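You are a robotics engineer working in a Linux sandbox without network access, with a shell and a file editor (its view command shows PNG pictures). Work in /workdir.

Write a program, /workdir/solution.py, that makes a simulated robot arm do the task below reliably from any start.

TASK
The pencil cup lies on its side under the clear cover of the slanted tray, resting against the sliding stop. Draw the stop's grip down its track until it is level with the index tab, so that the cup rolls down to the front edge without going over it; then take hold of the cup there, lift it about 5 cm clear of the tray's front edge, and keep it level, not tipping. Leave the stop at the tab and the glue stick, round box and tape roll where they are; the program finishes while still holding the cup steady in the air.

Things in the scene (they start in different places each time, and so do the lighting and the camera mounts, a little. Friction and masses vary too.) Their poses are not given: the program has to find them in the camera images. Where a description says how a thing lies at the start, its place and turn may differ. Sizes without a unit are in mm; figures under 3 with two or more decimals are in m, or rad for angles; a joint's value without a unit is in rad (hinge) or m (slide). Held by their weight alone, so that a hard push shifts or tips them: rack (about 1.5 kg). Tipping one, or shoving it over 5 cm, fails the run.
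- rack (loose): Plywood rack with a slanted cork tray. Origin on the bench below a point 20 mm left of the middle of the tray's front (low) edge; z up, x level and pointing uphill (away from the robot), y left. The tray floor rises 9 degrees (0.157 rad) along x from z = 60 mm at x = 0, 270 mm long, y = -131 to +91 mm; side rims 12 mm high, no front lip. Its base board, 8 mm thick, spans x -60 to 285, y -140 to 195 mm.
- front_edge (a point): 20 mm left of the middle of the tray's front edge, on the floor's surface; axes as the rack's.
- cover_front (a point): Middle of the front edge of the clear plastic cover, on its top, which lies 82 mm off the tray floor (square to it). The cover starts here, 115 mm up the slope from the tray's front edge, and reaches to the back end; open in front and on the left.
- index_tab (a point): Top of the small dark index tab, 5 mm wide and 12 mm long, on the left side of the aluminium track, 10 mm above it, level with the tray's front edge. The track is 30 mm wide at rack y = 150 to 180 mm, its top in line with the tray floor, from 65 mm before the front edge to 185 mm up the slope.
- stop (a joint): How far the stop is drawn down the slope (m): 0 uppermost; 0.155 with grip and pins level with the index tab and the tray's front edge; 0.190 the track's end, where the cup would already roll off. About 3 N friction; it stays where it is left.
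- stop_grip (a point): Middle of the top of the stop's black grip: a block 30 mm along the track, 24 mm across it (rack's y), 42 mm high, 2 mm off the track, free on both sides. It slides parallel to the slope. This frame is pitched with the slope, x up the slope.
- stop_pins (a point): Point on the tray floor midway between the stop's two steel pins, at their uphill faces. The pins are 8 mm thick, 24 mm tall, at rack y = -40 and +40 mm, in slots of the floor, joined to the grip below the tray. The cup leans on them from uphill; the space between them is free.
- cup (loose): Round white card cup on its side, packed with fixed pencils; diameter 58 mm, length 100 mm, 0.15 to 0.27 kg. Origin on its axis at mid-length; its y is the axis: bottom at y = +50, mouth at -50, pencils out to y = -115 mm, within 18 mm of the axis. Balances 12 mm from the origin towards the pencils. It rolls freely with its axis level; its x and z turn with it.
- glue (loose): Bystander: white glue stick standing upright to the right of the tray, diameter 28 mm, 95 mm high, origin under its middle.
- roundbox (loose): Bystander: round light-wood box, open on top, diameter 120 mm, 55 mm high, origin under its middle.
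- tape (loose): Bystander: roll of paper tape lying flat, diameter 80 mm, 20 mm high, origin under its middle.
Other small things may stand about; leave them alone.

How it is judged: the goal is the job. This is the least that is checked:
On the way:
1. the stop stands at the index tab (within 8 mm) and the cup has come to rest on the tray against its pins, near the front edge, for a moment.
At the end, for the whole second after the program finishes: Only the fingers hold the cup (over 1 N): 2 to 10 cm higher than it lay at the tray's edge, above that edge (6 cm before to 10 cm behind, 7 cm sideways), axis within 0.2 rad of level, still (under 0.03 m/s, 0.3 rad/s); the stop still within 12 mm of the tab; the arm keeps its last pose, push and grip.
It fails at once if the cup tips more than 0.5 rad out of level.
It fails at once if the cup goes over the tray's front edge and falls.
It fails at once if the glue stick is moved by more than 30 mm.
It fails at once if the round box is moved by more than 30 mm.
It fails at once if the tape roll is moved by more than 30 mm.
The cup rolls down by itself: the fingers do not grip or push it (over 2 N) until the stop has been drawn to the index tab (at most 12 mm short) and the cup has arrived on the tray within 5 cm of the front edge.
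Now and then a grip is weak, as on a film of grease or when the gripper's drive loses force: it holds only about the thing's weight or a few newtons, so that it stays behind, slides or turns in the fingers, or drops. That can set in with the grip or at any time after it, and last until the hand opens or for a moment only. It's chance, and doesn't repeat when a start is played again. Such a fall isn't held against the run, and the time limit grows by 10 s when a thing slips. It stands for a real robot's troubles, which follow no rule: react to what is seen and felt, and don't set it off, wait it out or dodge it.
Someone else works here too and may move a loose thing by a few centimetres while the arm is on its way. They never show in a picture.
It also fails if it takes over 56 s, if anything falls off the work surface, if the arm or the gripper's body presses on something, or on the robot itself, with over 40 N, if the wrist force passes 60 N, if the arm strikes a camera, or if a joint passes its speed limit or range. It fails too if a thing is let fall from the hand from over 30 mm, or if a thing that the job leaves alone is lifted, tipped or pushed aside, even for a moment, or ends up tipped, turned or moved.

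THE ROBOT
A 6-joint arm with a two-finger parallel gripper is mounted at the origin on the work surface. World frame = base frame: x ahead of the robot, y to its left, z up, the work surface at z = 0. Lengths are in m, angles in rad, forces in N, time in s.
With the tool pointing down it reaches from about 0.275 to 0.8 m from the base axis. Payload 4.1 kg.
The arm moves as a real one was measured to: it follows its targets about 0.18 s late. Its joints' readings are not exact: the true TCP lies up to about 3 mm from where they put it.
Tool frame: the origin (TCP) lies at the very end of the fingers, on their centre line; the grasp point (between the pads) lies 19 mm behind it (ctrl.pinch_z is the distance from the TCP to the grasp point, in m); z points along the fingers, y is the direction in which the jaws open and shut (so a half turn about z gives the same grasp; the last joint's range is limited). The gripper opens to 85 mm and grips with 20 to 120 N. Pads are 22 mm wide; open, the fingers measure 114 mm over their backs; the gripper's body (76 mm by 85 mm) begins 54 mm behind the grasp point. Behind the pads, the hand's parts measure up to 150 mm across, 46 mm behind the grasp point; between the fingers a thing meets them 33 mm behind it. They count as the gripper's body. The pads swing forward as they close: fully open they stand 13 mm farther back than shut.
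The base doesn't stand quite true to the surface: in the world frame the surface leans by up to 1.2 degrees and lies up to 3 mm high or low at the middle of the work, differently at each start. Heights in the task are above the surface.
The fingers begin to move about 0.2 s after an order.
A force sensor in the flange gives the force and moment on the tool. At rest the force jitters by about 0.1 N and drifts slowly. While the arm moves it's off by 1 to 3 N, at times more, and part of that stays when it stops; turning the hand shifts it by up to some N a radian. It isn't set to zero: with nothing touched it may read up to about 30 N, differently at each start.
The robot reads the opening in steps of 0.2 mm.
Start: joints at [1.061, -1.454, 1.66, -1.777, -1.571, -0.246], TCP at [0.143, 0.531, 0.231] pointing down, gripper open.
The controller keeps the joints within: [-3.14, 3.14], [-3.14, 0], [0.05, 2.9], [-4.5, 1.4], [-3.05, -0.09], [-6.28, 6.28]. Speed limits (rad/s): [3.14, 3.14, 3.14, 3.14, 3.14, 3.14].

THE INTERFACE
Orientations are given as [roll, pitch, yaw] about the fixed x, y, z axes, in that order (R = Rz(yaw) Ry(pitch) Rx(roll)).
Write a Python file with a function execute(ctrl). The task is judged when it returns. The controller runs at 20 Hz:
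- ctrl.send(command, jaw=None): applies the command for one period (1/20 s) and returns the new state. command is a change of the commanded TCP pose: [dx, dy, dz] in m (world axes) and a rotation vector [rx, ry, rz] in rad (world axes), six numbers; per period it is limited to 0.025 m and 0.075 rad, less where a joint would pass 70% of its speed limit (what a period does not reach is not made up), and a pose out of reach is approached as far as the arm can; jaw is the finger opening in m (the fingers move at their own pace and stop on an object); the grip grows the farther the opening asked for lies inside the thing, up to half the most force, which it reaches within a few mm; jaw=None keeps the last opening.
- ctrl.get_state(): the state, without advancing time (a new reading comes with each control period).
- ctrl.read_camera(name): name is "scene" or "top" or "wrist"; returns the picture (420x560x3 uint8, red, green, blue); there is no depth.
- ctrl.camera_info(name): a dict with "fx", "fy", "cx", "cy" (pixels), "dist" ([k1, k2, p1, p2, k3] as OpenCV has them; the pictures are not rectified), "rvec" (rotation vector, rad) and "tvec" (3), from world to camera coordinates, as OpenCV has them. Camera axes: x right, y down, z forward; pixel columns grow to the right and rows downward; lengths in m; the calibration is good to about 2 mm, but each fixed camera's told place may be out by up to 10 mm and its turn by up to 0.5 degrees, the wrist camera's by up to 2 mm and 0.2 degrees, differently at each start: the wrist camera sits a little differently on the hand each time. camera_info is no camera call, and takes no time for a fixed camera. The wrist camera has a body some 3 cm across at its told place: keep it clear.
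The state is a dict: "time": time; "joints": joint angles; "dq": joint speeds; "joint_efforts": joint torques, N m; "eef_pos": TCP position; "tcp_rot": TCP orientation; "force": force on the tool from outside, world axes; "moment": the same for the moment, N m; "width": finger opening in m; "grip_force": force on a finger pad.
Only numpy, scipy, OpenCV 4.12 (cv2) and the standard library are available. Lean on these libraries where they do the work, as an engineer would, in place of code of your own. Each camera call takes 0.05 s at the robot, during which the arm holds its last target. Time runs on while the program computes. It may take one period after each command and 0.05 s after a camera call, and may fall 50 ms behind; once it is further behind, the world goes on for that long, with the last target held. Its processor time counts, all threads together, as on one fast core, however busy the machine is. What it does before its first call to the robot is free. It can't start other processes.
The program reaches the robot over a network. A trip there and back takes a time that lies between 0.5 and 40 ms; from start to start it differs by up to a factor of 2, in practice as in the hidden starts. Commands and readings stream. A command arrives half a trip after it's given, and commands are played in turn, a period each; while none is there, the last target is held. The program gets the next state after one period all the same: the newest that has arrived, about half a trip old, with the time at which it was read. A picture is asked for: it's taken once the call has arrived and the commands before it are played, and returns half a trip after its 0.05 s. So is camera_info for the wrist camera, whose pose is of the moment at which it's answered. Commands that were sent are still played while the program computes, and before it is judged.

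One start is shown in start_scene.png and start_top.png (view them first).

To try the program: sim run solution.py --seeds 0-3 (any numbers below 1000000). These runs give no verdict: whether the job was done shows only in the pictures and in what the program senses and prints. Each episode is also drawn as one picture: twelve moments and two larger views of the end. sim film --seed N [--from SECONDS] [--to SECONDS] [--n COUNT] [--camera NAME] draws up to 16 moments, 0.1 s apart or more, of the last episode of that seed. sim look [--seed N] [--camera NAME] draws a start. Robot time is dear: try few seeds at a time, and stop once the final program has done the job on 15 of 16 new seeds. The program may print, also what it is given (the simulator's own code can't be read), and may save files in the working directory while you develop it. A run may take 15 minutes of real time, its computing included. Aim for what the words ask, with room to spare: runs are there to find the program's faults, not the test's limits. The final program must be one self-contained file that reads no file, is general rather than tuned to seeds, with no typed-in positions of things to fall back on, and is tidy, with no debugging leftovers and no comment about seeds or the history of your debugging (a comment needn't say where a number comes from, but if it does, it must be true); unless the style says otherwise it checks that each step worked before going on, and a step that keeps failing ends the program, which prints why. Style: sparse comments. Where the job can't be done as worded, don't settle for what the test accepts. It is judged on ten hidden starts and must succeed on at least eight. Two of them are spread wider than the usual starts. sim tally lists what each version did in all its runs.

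View /workdir/start_scene.png

View /workdir/start_top.png

```bash
cd /workdir; ls -la; sim --help; sim run --help; sim look --help; sim film --help; nproc; python3 -V
```

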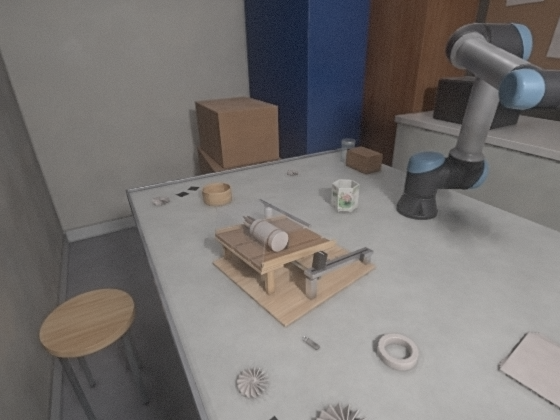

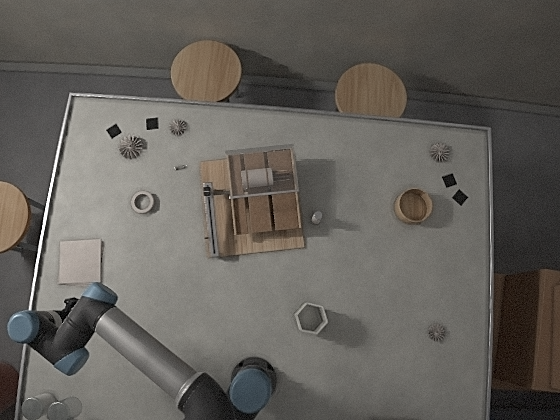

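```text
total 656
drwxr-xr-x  3 agent agent   4096 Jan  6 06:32 .
drwxr-xr-x 23 root  root    4096 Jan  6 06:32 ..
drwxr-xr-x  2 agent agent   4096 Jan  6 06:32 pics
-rw-r--r--  1 agent agent 304260 Jan  1  1970 start_scene.png
-rw-r--r--  1 agent agent 351847 Jan  1  1970 start_top.png
usage: sim [-h] {run,look,film,tally} ...

positional arguments:
  {run,look,film,tally}

options:
  -h, --help            show this help message and exit
usage: sim run [-h] [--seeds SEEDS] [--film] program

positional arguments:
  program

options:
  -h, --help     show this help message and exit
  --seeds SEEDS
  --film
usage: sim look [-h] [--seed SEED] [--camera CAMERA]

options:
  -h, --help       show this help message and exit
  --seed SEED
  --camera CAMERA
usage: sim film [-h] [--seed SEED] [--from START] [--to STOP] [--n N]
                [--camera CAMERA]

options:
  -h, --help       show this help message and exit
  --seed SEED
  --from START
  --to STOP
  --n N
  --camera CAMERA
4
Python 3.13.15
```

```bash
cd /workdir; ls pics; for s in 0 1 2 3 4 5; do for c in top scene; do sim look --seed $s --camera $c; done; done; sim look --seed 0 --camera wrist; ls pics; python3 -c "
import cv2,numpy as np
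a=cv2.imread('start_scene.png')[170:340,190:400];b=cv2.imread('start_top.png')[120:290,160:370]
cv2.imwrite('z.png',cv2.resize(np.hstack([a,b]),None,fx=4,fy=4,interpolation=cv2.INTER_CUBIC))"; python3 -c "import matplotlib, mujoco"
```

View /workdir/z.png

```text
picture: /workdir/pics/look_1.png
picture: /workdir/pics/look_2.png
picture: /workdir/pics/look_3.png
picture: /workdir/pics/look_4.png
picture: /workdir/pics/look_5.png
picture: /workdir/pics/look_6.png
picture: /workdir/pics/look_7.png
picture: /workdir/pics/look_8.png
picture: /workdir/pics/look_9.png
picture: /workdir/pics/look_10.png
picture: /workdir/pics/look_11.png
picture: /workdir/pics/look_12.png
picture: /workdir/pics/look_13.png
look_1.png
look_10.png
look_11.png
look_12.png
look_13.png
look_2.png
look_3.png
look_4.png
look_5.png
look_6.png
look_7.png
look_8.png
look_9.png
Traceback (most recent call last):
  File "<string>", line 1, in <module>
    import matplotlib, mujoco
ModuleNotFoundError: No module named 'matplotlib'
```

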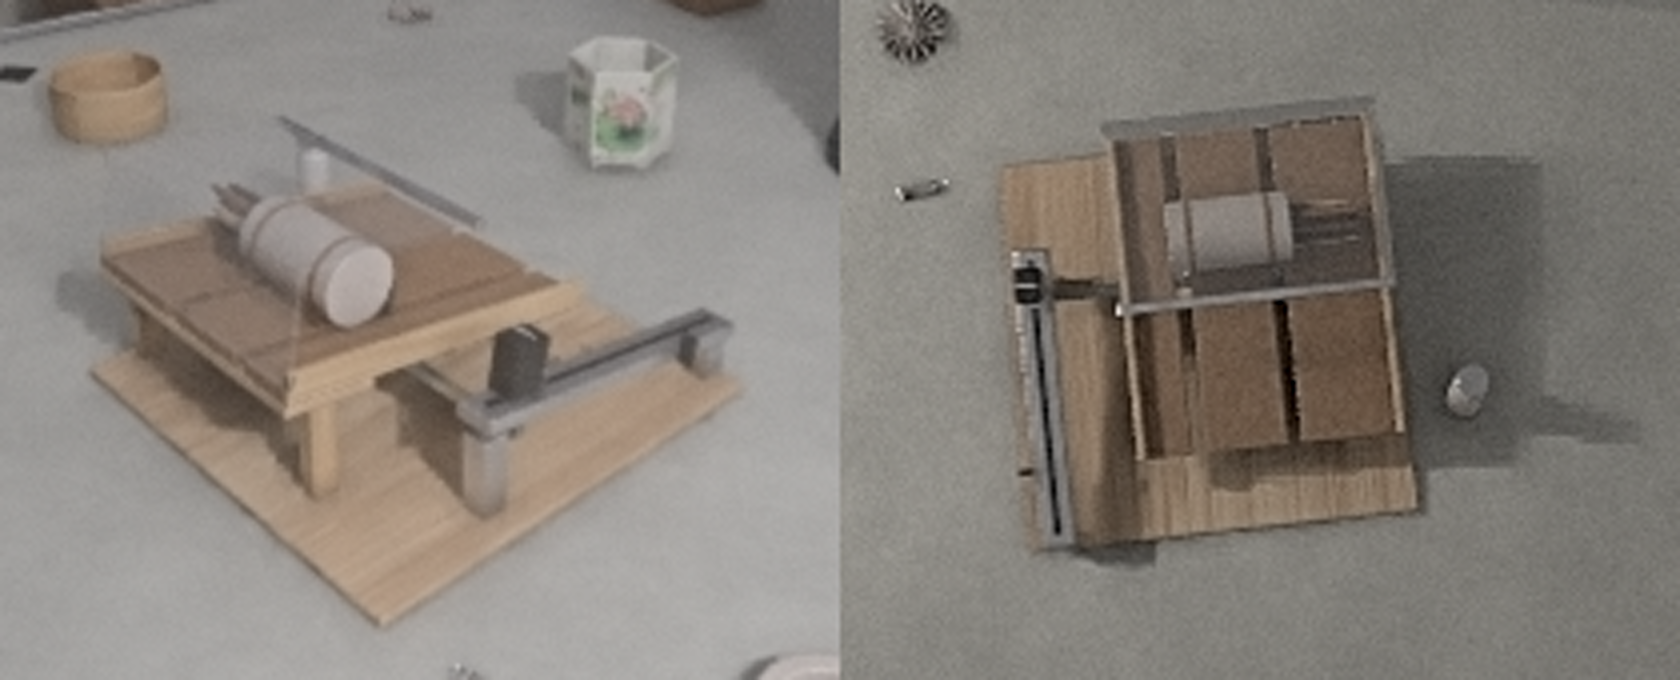

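```bash
cd /workdir; python3 -c "
import cv2,numpy as np
L=[cv2.imread(f'pics/look_{i}.png') for i in range(1,14)]
print([l.shape for l in L])
cv2.imwrite('z.png',np.vstack([np.hstack(L[0:6:2]),np.hstack(L[6:12:2])]))
cv2.imwrite('z2.png',np.vstack([np.hstack(L[1:6:2]),np.hstack(L[7:12:2])]))"
```

View /workdir/z.png

View /workdir/z2.png

View /workdir/pics/look_13.png

```text
[(420, 560, 3), (420, 560, 3), (420, 560, 3), (420, 560, 3), (420, 560, 3), (420, 560, 3), (420, 560, 3), (420, 560, 3), (420, 560, 3), (420, 560, 3), (420, 560, 3), (420, 560, 3), (420, 560, 3)]
```

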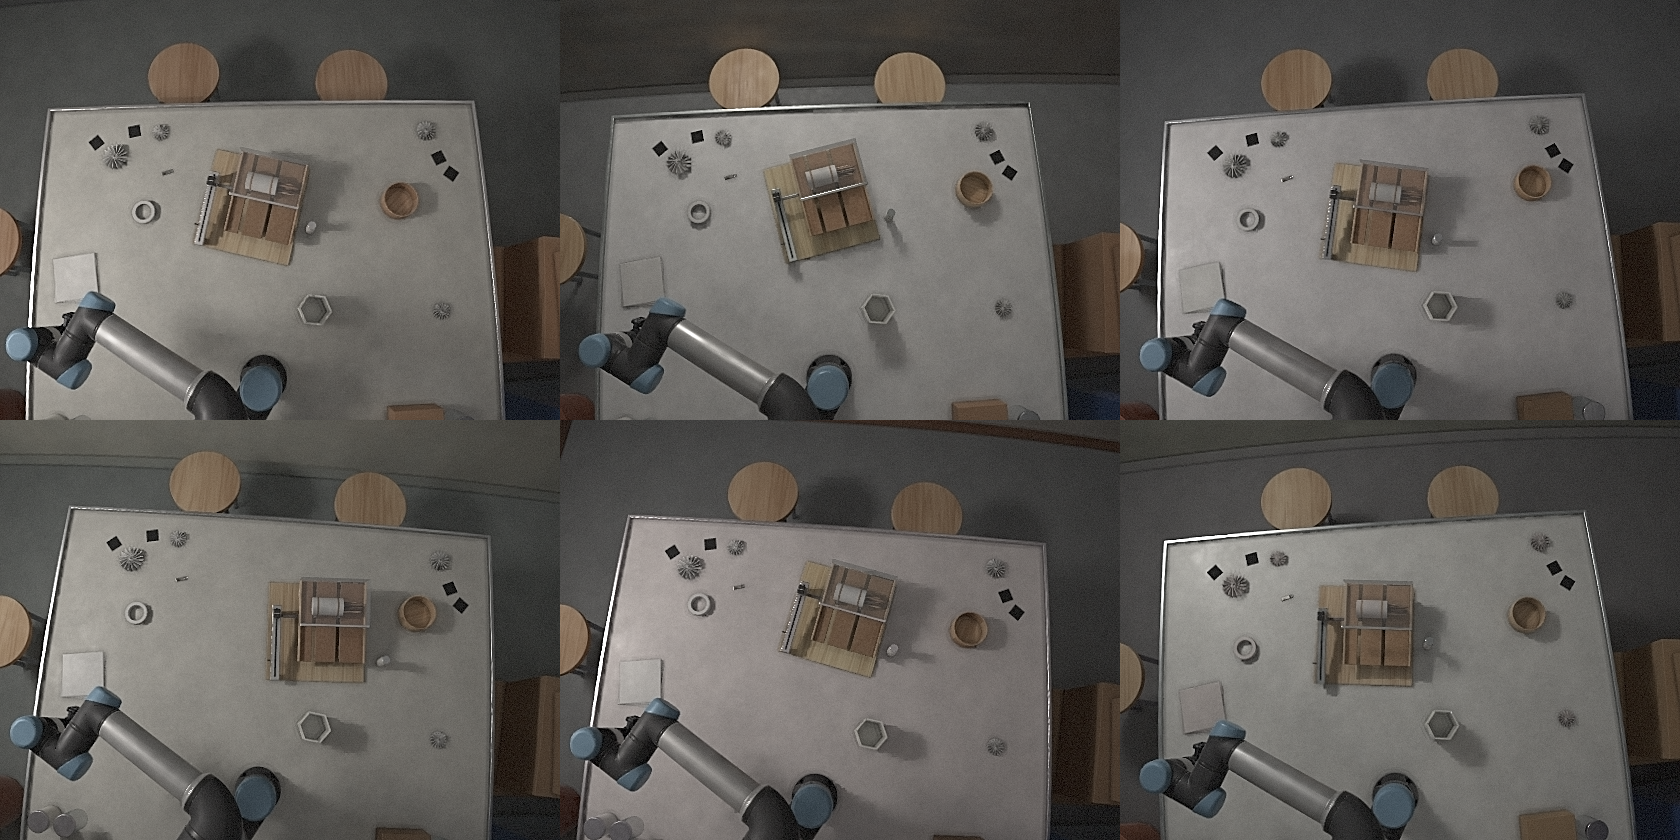

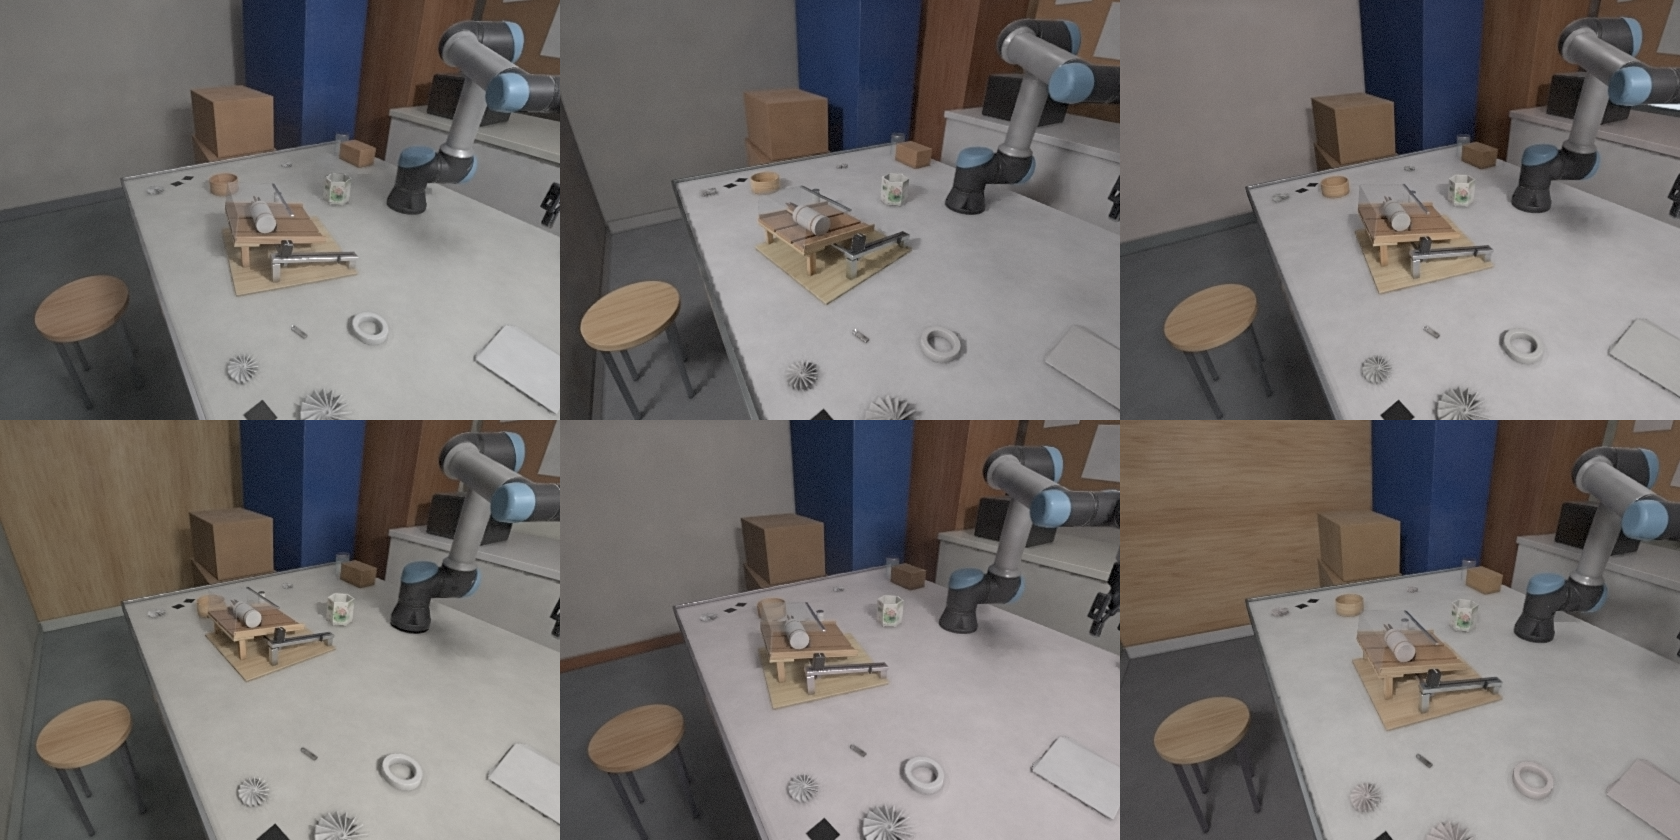

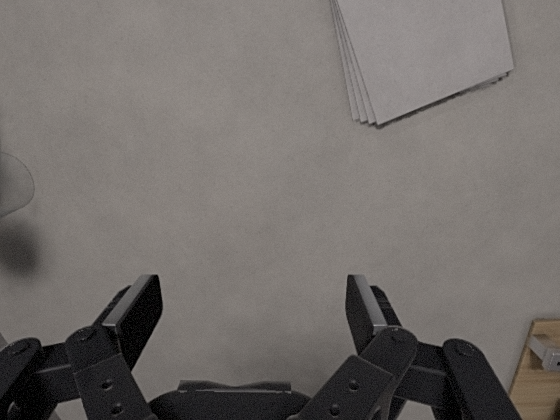

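```bash
cd /workdir; mkdir -p d; cat > p0.py <<'E'
import numpy as np, cv2, pickle, time
def execute(ctrl):
    s=ctrl.get_state(); print(s, ctrl.pinch_z)
    D={'s':s}
    for c in ('top','scene','wrist'):
        D[c]=(ctrl.read_camera(c),ctrl.camera_info(c)); print(c,D[c][1])
    pickle.dump(D,open(f'd/start_{int(time.time()*1000)}.pkl','wb'))
E
sim run p0.py --seeds 0-7; ls d
```

```text
seed 0: ran (1.49 s)
  peaks (forces smoothed over 0.04 s; joint_speed as a share of its limit): {'wrist_N': 0.03, 'joint_speed': 0.0}
  printed:
    {'time': 0.0, 'joints': array([ 1.060896, -1.4535  ,  1.660008, -1.777296, -1.5708  , -0.246108]), 'dq': array([ 0.00094664, -0.0001562 , -0.00039273, -0.0007497 ,  0.00051352,
           -0.00010076]), 'joint_efforts': array([-3.39335965e-03, -2.82487706e+01, -2.25979126e+01, -2.51308518e+00,
           -1.92330930e-02,  7.05650521e-03]), 'eef_pos': array([0.14339665, 0.53095633, 0.23130186]), 'tcp_rot': array([3.14159112e+00, 8.97079868e-06, 1.30700400e+00]), 'force': array([  9.31969484,  17.73880742, -29.70142442]), 'moment': array([ 0.46650735, -0.56494316, -0.19054921]), 'grip_force': 0.0, 'width': 0.08536} 0.0187
    top {'fx': 468.95326712518875, 'fy': 468.95326712518875, 'cx': 273.6827353726698, 'cy': 203.39438147760828, 'dist': array([-0.13745031,  0.        ,  0.        ,  0.        ,  0.        ]), 'rvec': array([ 2.07396163, -2.12586954,  0.22065779]), 'tvec': array([-0.02981377,  0.57376451,  1.49834216])}
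    scene {'fx': 333.05148472301033, 'fy': 333.05148472301033, 'cx': 280.466258729542, 'cy': 211.43663664392034, 'dist': array([-0.02966339,  0.        ,  0.        ,  0.        ,  0.        ]), 'rvec': array([ 0.61862682,  2.4262664 , -1.40772123]), 'tvec': array([ 0.4853311 , -0.01554501,  1.31169701])}
    wrist {'fx': 325.2622113035773, 'fy': 325.2622113035773, 'cx': 281.7256047772313, 'cy': 207.38887079814697, 'dist': array([-0.04162156,  0.        ,  0.        ,  0.        ,  0.        ]), 'rvec': array([-2.78997928,  0.36994385,  0.06294011]), 'tvec': array([-0.0135589 ,  0.47874562,  0.55854588])}
seed 1: ran (1.52 s)
  peaks (forces smoothed over 0.04 s; joint_speed as a share of its limit): {'wrist_N': 0.02, 'joint_speed': 0.0}
  printed:
    {'time': 0.0, 'joints': array([ 1.060896, -1.4535  ,  1.659996, -1.777296, -1.5708  , -0.246096]), 'dq': array([-3.39000712e-04,  4.14095214e-05, -1.03930825e-03,  1.99595449e-04,
            7.27155784e-04,  7.28064164e-04]), 'joint_efforts': array([-5.32689260e-01, -2.75483959e+01, -2.26974212e+01, -2.54065031e+00,
           -1.30726101e-02,  1.63767569e-02]), 'eef_pos': array([0.14339872, 0.53096004, 0.23130766]), 'tcp_rot': array([ 3.14158820e+00, -2.66767054e-06,  1.30699200e+00]), 'force': array([  2.59362809, -17.03473003,  -7.6622544 ]), 'moment': array([-0.19314642,  0.05534351, -0.18157264]), 'grip_force': 0.0, 'width': 0.08536} 0.0187
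    top {'fx': 468.95326712518875, 'fy': 468.95326712518875, 'cx': 273.6827353726698, 'cy': 203.39438147760828, 'dist': array([-0.13745031,  0.        ,  0.        ,  0.        ,  0.        ]), 'rvec': array([ 2.06951652, -2.14470997,  0.21489482]), 'tvec': array([-3.39925234e-05,  5.65754952e-01,  1.52315279e+00])}
    scene {'fx': 333.05148472301033, 'fy': 333.05148472301033, 'cx': 280.466258729542, 'cy': 211.43663664392034, 'dist': array([-0.02966339,  0.        ,  0.        ,  0.        ,  0.        ]), 'rvec': array([ 0.62615121,  2.38467458, -1.43724283]), 'tvec': array([ 0.48338343, -0.02582305,  1.28707333])}
    wrist {'fx': 325.2622113035773, 'fy': 325.2622113035773, 'cx': 281.7256047772313, 'cy': 207.38887079814697, 'dist': array([-0.04162156,  0.        ,  0.        ,  0.        ,  0.        ]), 'rvec': array([-2.78997978,  0.36994375,  0.06293973]), 'tvec': array([-0.0135584 ,  0.47874592,  0.55854588])}
seed 2: ran (1.49 s)
  peaks (forces smoothed over 0.04 s; joint_speed as a share of its limit): {'wrist_N': 0.02, 'joint_speed': 0.0}
  printed:
    {'time': 0.0, 'joints': array([ 1.060908, -1.4535  ,  1.659996, -1.777296, -1.5708  , -0.246096]), 'dq': array([-0.00027802, -0.00018022,  0.00089098, -0.00079059,  0.00012557,
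           -0.00063376]), 'joint_efforts': array([ 1.24050659e-01, -2.84529207e+01, -2.25723553e+01, -2.50637442e+00,
           -1.42124419e-02, -1.27051049e-02]), 'eef_pos': array([0.14339235, 0.53096176, 0.23130766]), 'tcp_rot': array([ 3.14158820e+00, -2.66767054e-06,  1.30700400e+00]), 'force': array([ -0.69836195,  -6.38950079, -25.5219081 ]), 'moment': array([ 0.18467672,  0.36205155, -0.09503906]), 'grip_force': 0.0, 'width': 0.08536} 0.0187
    top {'fx': 468.95326712518875, 'fy': 468.95326712518875, 'cx': 273.6827353726698, 'cy': 203.39438147760828, 'dist': array([-0.13745031,  0.        ,  0.        ,  0.        ,  0.        ]), 'rvec': array([ 2.01921163, -2.17392165,  0.23758984]), 'tvec': array([1.45556839e-03, 5.79892909e-01, 1.51837965e+00])}
    scene {'fx': 333.05148472301033, 'fy': 333.05148472301033, 'cx': 280.466258729542, 'cy': 211.43663664392034, 'dist': array([-0.02966339,  0.        ,  0.        ,  0.        ,  0.        ]), 'rvec': array([ 0.65722735,  2.42591595, -1.43817572]), 'tvec': array([ 0.50640265, -0.04296311,  1.31157467])}
    wrist {'fx': 325.2622113035773, 'fy': 325.2622113035773, 'cx': 281.7256047772313, 'cy': 207.38887079814697, 'dist': array([-0.04162156,  0.        ,  0.        ,  0.        ,  0.        ]), 'rvec': array([-2.78997968,  0.36994356,  0.06293994]), 'tvec': array([-0.01355755,  0.47874555,  0.55854577])}
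seed 3: ran (1.51 s)
  peaks (forces smoothed over 0.04 s; joint_speed as a share of its limit): {'wrist_N': 0.02, 'joint_speed': 0.0}
  printed:
    {'time': 0.0, 'joints': array([ 1.060896, -1.4535  ,  1.659996, -1.777296, -1.5708  , -0.246096]), 'dq': array([-5.91774822e-04,  3.49170149e-04, -2.25505265e-05,  2.80363605e-04,
           -5.58738327e-04, -6.04524756e-04]), 'joint_efforts': array([ 6.32167898e-01, -2.85109875e+01, -2.25685574e+01, -2.48471618e+00,
            2.37691049e-02, -2.54032742e-03]), 'eef_pos': array([0.14339872, 0.53096004, 0.23130766]), 'tcp_rot': array([ 3.14158820e+00, -2.66767054e-06,  1.30699200e+00]), 'force': array([8.41045665, 0.06469183, 0.97784115]), 'moment': array([ 0.00445433, -0.11082385, -0.05873053]), 'grip_force': 0.0, 'width': 0.08536} 0.0187
    top {'fx': 468.95326712518875, 'fy': 468.95326712518875, 'cx': 273.6827353726698, 'cy': 203.39438147760828, 'dist': array([-0.13745031,  0.        ,  0.        ,  0.        ,  0.        ]), 'rvec': array([ 2.18077027, -2.02404692,  0.23047813]), 'tvec': array([-0.06227002,  0.5461965 ,  1.52011414])}
    scene {'fx': 333.05148472301033, 'fy': 333.05148472301033, 'cx': 280.466258729542, 'cy': 211.43663664392034, 'dist': array([-0.02966339,  0.        ,  0.        ,  0.        ,  0.        ]), 'rvec': array([ 0.65998387,  2.43161604, -1.43792366]), 'tvec': array([ 0.50764056, -0.0420407 ,  1.29859474])}
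    wrist {'fx': 325.2622113035773, 'fy': 325.2622113035773, 'cx': 281.7256047772313, 'cy': 207.38887079814697, 'dist': array([-0.04162156,  0.        ,  0.        ,  0.        ,  0.        ]), 'rvec': array([-2.78997955,  0.3699436 ,  0.06294005]), 'tvec': array([-0.01355855,  0.47874583,  0.55854588])}
seed 4: ran (1.52 s)
  peaks (forces smoothed over 0.04 s; joint_speed as a share of its limit): {'wrist_N': 0.02, 'joint_speed': 0.0}
  printed:
    {'time': 0.0, 'joints': array([ 1.060896, -1.4535  ,  1.659996, -1.777296, -1.5708  , -0.246096]), 'dq': array([-1.62846280e-04,  2.01800719e-04, -3.55920529e-05, -9.04881718e-04,
           -2.74035025e-04,  7.44671328e-05]), 'joint_efforts': array([-3.84699509e-01, -2.75879926e+01, -2.27109939e+01, -2.53637537e+00,
           -3.80829693e-02, -9.63922741e-03]), 'eef_pos': array([0.14339872, 0.53096004, 0.23130766]), 'tcp_rot': array([ 3.14158820e+00, -2.66767054e-06,  1.30699200e+00]), 'force': array([-21.04344948,  -1.84964399,  -6.31381776]), 'moment': array([ 0.01329016,  0.66476572, -0.23178434]), 'grip_force': 0.0, 'width': 0.08536} 0.0187
    top {'fx': 468.95326712518875, 'fy': 468.95326712518875, 'cx': 273.6827353726698, 'cy': 203.39438147760828, 'dist': array([-0.13745031,  0.        ,  0.        ,  0.        ,  0.        ]), 'rvec': array([ 2.17500471, -2.03741984,  0.22683565]), 'tvec': array([-0.0596714 ,  0.5651691 ,  1.52490659])}
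    scene {'fx': 333.05148472301033, 'fy': 333.05148472301033, 'cx': 280.466258729542, 'cy': 211.43663664392034, 'dist': array([-0.02966339,  0.        ,  0.        ,  0.        ,  0.        ]), 'rvec': array([ 0.65054748,  2.37385664, -1.45732414]), 'tvec': array([ 0.46777767, -0.01037238,  1.33743499])}
    wrist {'fx': 325.2622113035773, 'fy': 325.2622113035773, 'cx': 281.7256047772313, 'cy': 207.38887079814697, 'dist': array([-0.04162156,  0.        ,  0.        ,  0.        ,  0.        ]), 'rvec': array([-2.78997968,  0.36994362,  0.06293992]), 'tvec': array([-0.01355826,  0.4787459 ,  0.55854589])}
seed 5: ran (1.5 s)
  peaks (forces smoothed over 0.04 s; joint_speed as a share of its limit): {'wrist_N': 0.02, 'joint_speed': 0.0}
  printed:
    {'time': 0.0, 'joints': array([ 1.060896, -1.4535  ,  1.659996, -1.777308, -1.5708  , -0.246108]), 'dq': array([ 4.38927548e-04,  6.83604196e-04, -2.16843997e-04, -8.45432147e-04,
            3.26948316e-04, -7.86892425e-05]), 'joint_efforts': array([-2.14499071e-03, -2.85354923e+01, -2.25874810e+01, -2.48950291e+00,
           -4.29951827e-02,  8.29151521e-03]), 'eef_pos': array([0.14340032, 0.5309629 , 0.23130886]), 'tcp_rot': array([ 3.14158527e+00, -1.43060328e-05,  1.30700400e+00]), 'force': array([  3.98698272, -20.83810123,  -4.10060578]), 'moment': array([-1.22421816, -0.40221763,  0.84888931]), 'grip_force': 0.0, 'width': 0.08536} 0.0187
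    top {'fx': 468.95326712518875, 'fy': 468.95326712518875, 'cx': 273.6827353726698, 'cy': 203.39438147760828, 'dist': array([-0.13745031,  0.        ,  0.        ,  0.        ,  0.        ]), 'rvec': array([ 2.00886136, -2.18988535,  0.21877233]), 'tvec': array([0.00669939, 0.56235176, 1.50627737])}
    scene {'fx': 333.05148472301033, 'fy': 333.05148472301033, 'cx': 280.466258729542, 'cy': 211.43663664392034, 'dist': array([-0.02966339,  0.        ,  0.        ,  0.        ,  0.        ]), 'rvec': array([ 0.5717084 ,  2.42209601, -1.43030108]), 'tvec': array([0.52141734, 0.01329043, 1.28947187])}
    wrist {'fx': 325.2622113035773, 'fy': 325.2622113035773, 'cx': 281.7256047772313, 'cy': 207.38887079814697, 'dist': array([-0.04162156,  0.        ,  0.        ,  0.        ,  0.        ]), 'rvec': array([-2.78997981,  0.36994381,  0.06293983]), 'tvec': array([-0.01355791,  0.47874563,  0.55854579])}
seed 6: ran (1.49 s)
  peaks (forces smoothed over 0.04 s; joint_speed as a share of its limit): {'wrist_N': 0.02, 'joint_speed': 0.0}
  printed:
    {'time': 0.0, 'joints': array([ 1.060896, -1.4535  ,  1.659996, -1.777296, -1.5708  , -0.246096]), 'dq': array([-0.00025987,  0.0008506 ,  0.00071458, -0.00092311,  0.00083197,
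            0.00037764]), 'joint_efforts': array([-4.65437840e-01, -2.77792903e+01, -2.26785530e+01, -2.51170611e+00,
           -1.43703127e-02,  7.86577016e-03]), 'eef_pos': array([0.14339872, 0.53096004, 0.23130766]), 'tcp_rot': array([ 3.14158820e+00, -2.66767054e-06,  1.30699200e+00]), 'force': array([-9.18793268, 23.66103289,  2.61954676]), 'moment': array([0.6197088 , 0.208786  , 0.25587015]), 'grip_force': 0.0, 'width': 0.08536} 0.0187
    top {'fx': 468.95326712518875, 'fy': 468.95326712518875, 'cx': 273.6827353726698, 'cy': 203.39438147760828, 'dist': array([-0.13745031,  0.        ,  0.        ,  0.        ,  0.        ]), 'rvec': array([ 2.14403526, -2.09418667,  0.21133457]), 'tvec': array([-0.06083491,  0.57533795,  1.52123677])}
    scene {'fx': 333.05148472301033, 'fy': 333.05148472301033, 'cx': 280.466258729542, 'cy': 211.43663664392034, 'dist': array([-0.02966339,  0.        ,  0.        ,  0.        ,  0.        ]), 'rvec': array([ 0.62073895,  2.41102684, -1.42772116]), 'tvec': array([ 0.49259307, -0.01690231,  1.30907487])}
    wrist {'fx': 325.2622113035773, 'fy': 325.2622113035773, 'cx': 281.7256047772313, 'cy': 207.38887079814697, 'dist': array([-0.04162156,  0.        ,  0.        ,  0.        ,  0.        ]), 'rvec': array([-2.78997984,  0.36994356,  0.06293966]), 'tvec': array([-0.01355853,  0.47874601,  0.55854593])}
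seed 7: ran (1.5 s)
  peaks (forces smoothed over 0.04 s; joint_speed as a share of its limit): {'wrist_N': 0.02, 'joint_speed': 0.0}
  printed:
    {'time': 0.0, 'joints': array([ 1.060896, -1.4535  ,  1.659996, -1.777308, -1.5708  , -0.246108]), 'dq': array([-1.86340608e-04, -5.30952526e-05,  1.84798390e-04, -1.32265273e-04,
            4.35407299e-04, -5.91491742e-04]), 'joint_efforts': array([ 3.11705462e-01, -2.86366555e+01, -2.25578296e+01, -2.45784686e+00,
           -2.11153828e-02, -2.46418824e-02]), 'eef_pos': array([0.14340032, 0.5309629 , 0.23130886]), 'tcp_rot': array([ 3.14158527e+00, -1.43060328e-05,  1.30700400e+00]), 'force': array([  4.98357731, -16.60716123,   1.81827977]), 'moment': array([-0.35676271, -0.10553633,  0.03480167]), 'grip_force': 0.0, 'width': 0.08536} 0.0187
    top {'fx': 468.95326712518875, 'fy': 468.95326712518875, 'cx': 273.6827353726698, 'cy': 203.39438147760828, 'dist': array([-0.13745031,  0.        ,  0.        ,  0.        ,  0.        ]), 'rvec': array([ 2.17180016, -1.98968096,  0.23759307]), 'tvec': array([-0.06859395,  0.56377947,  1.49323595])}
    scene {'fx': 333.05148472301033, 'fy': 333.05148472301033, 'cx': 280.466258729542, 'cy': 211.43663664392034, 'dist': array([-0.02966339,  0.        ,  0.        ,  0.        ,  0.        ]), 'rvec': array([ 0.64918424,  2.41984013, -1.45477984]), 'tvec': array([ 0.50115881, -0.02506392,  1.27001755])}
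    wrist {'fx': 325.2622113035773, 'fy': 325.2622113035773, 'cx': 281.7256047772313, 'cy': 207.38887079814697, 'dist': array([-0.04162156,  0.        ,  0.        ,  0.        ,  0.        ]), 'rvec': array([-2.78997969,  0.36994357,  0.06293982]), 'tvec': array([-0.01355787,  0.47874624,  0.55854595])}
8 run
start_1799217230898.pkl
start_1799217231008.pkl
start_1799217231058.pkl
start_1799217231063.pkl
start_1799217236016.pkl
start_1799217236282.pkl
start_1799217237791.pkl
start_1799217238250.pkl
```

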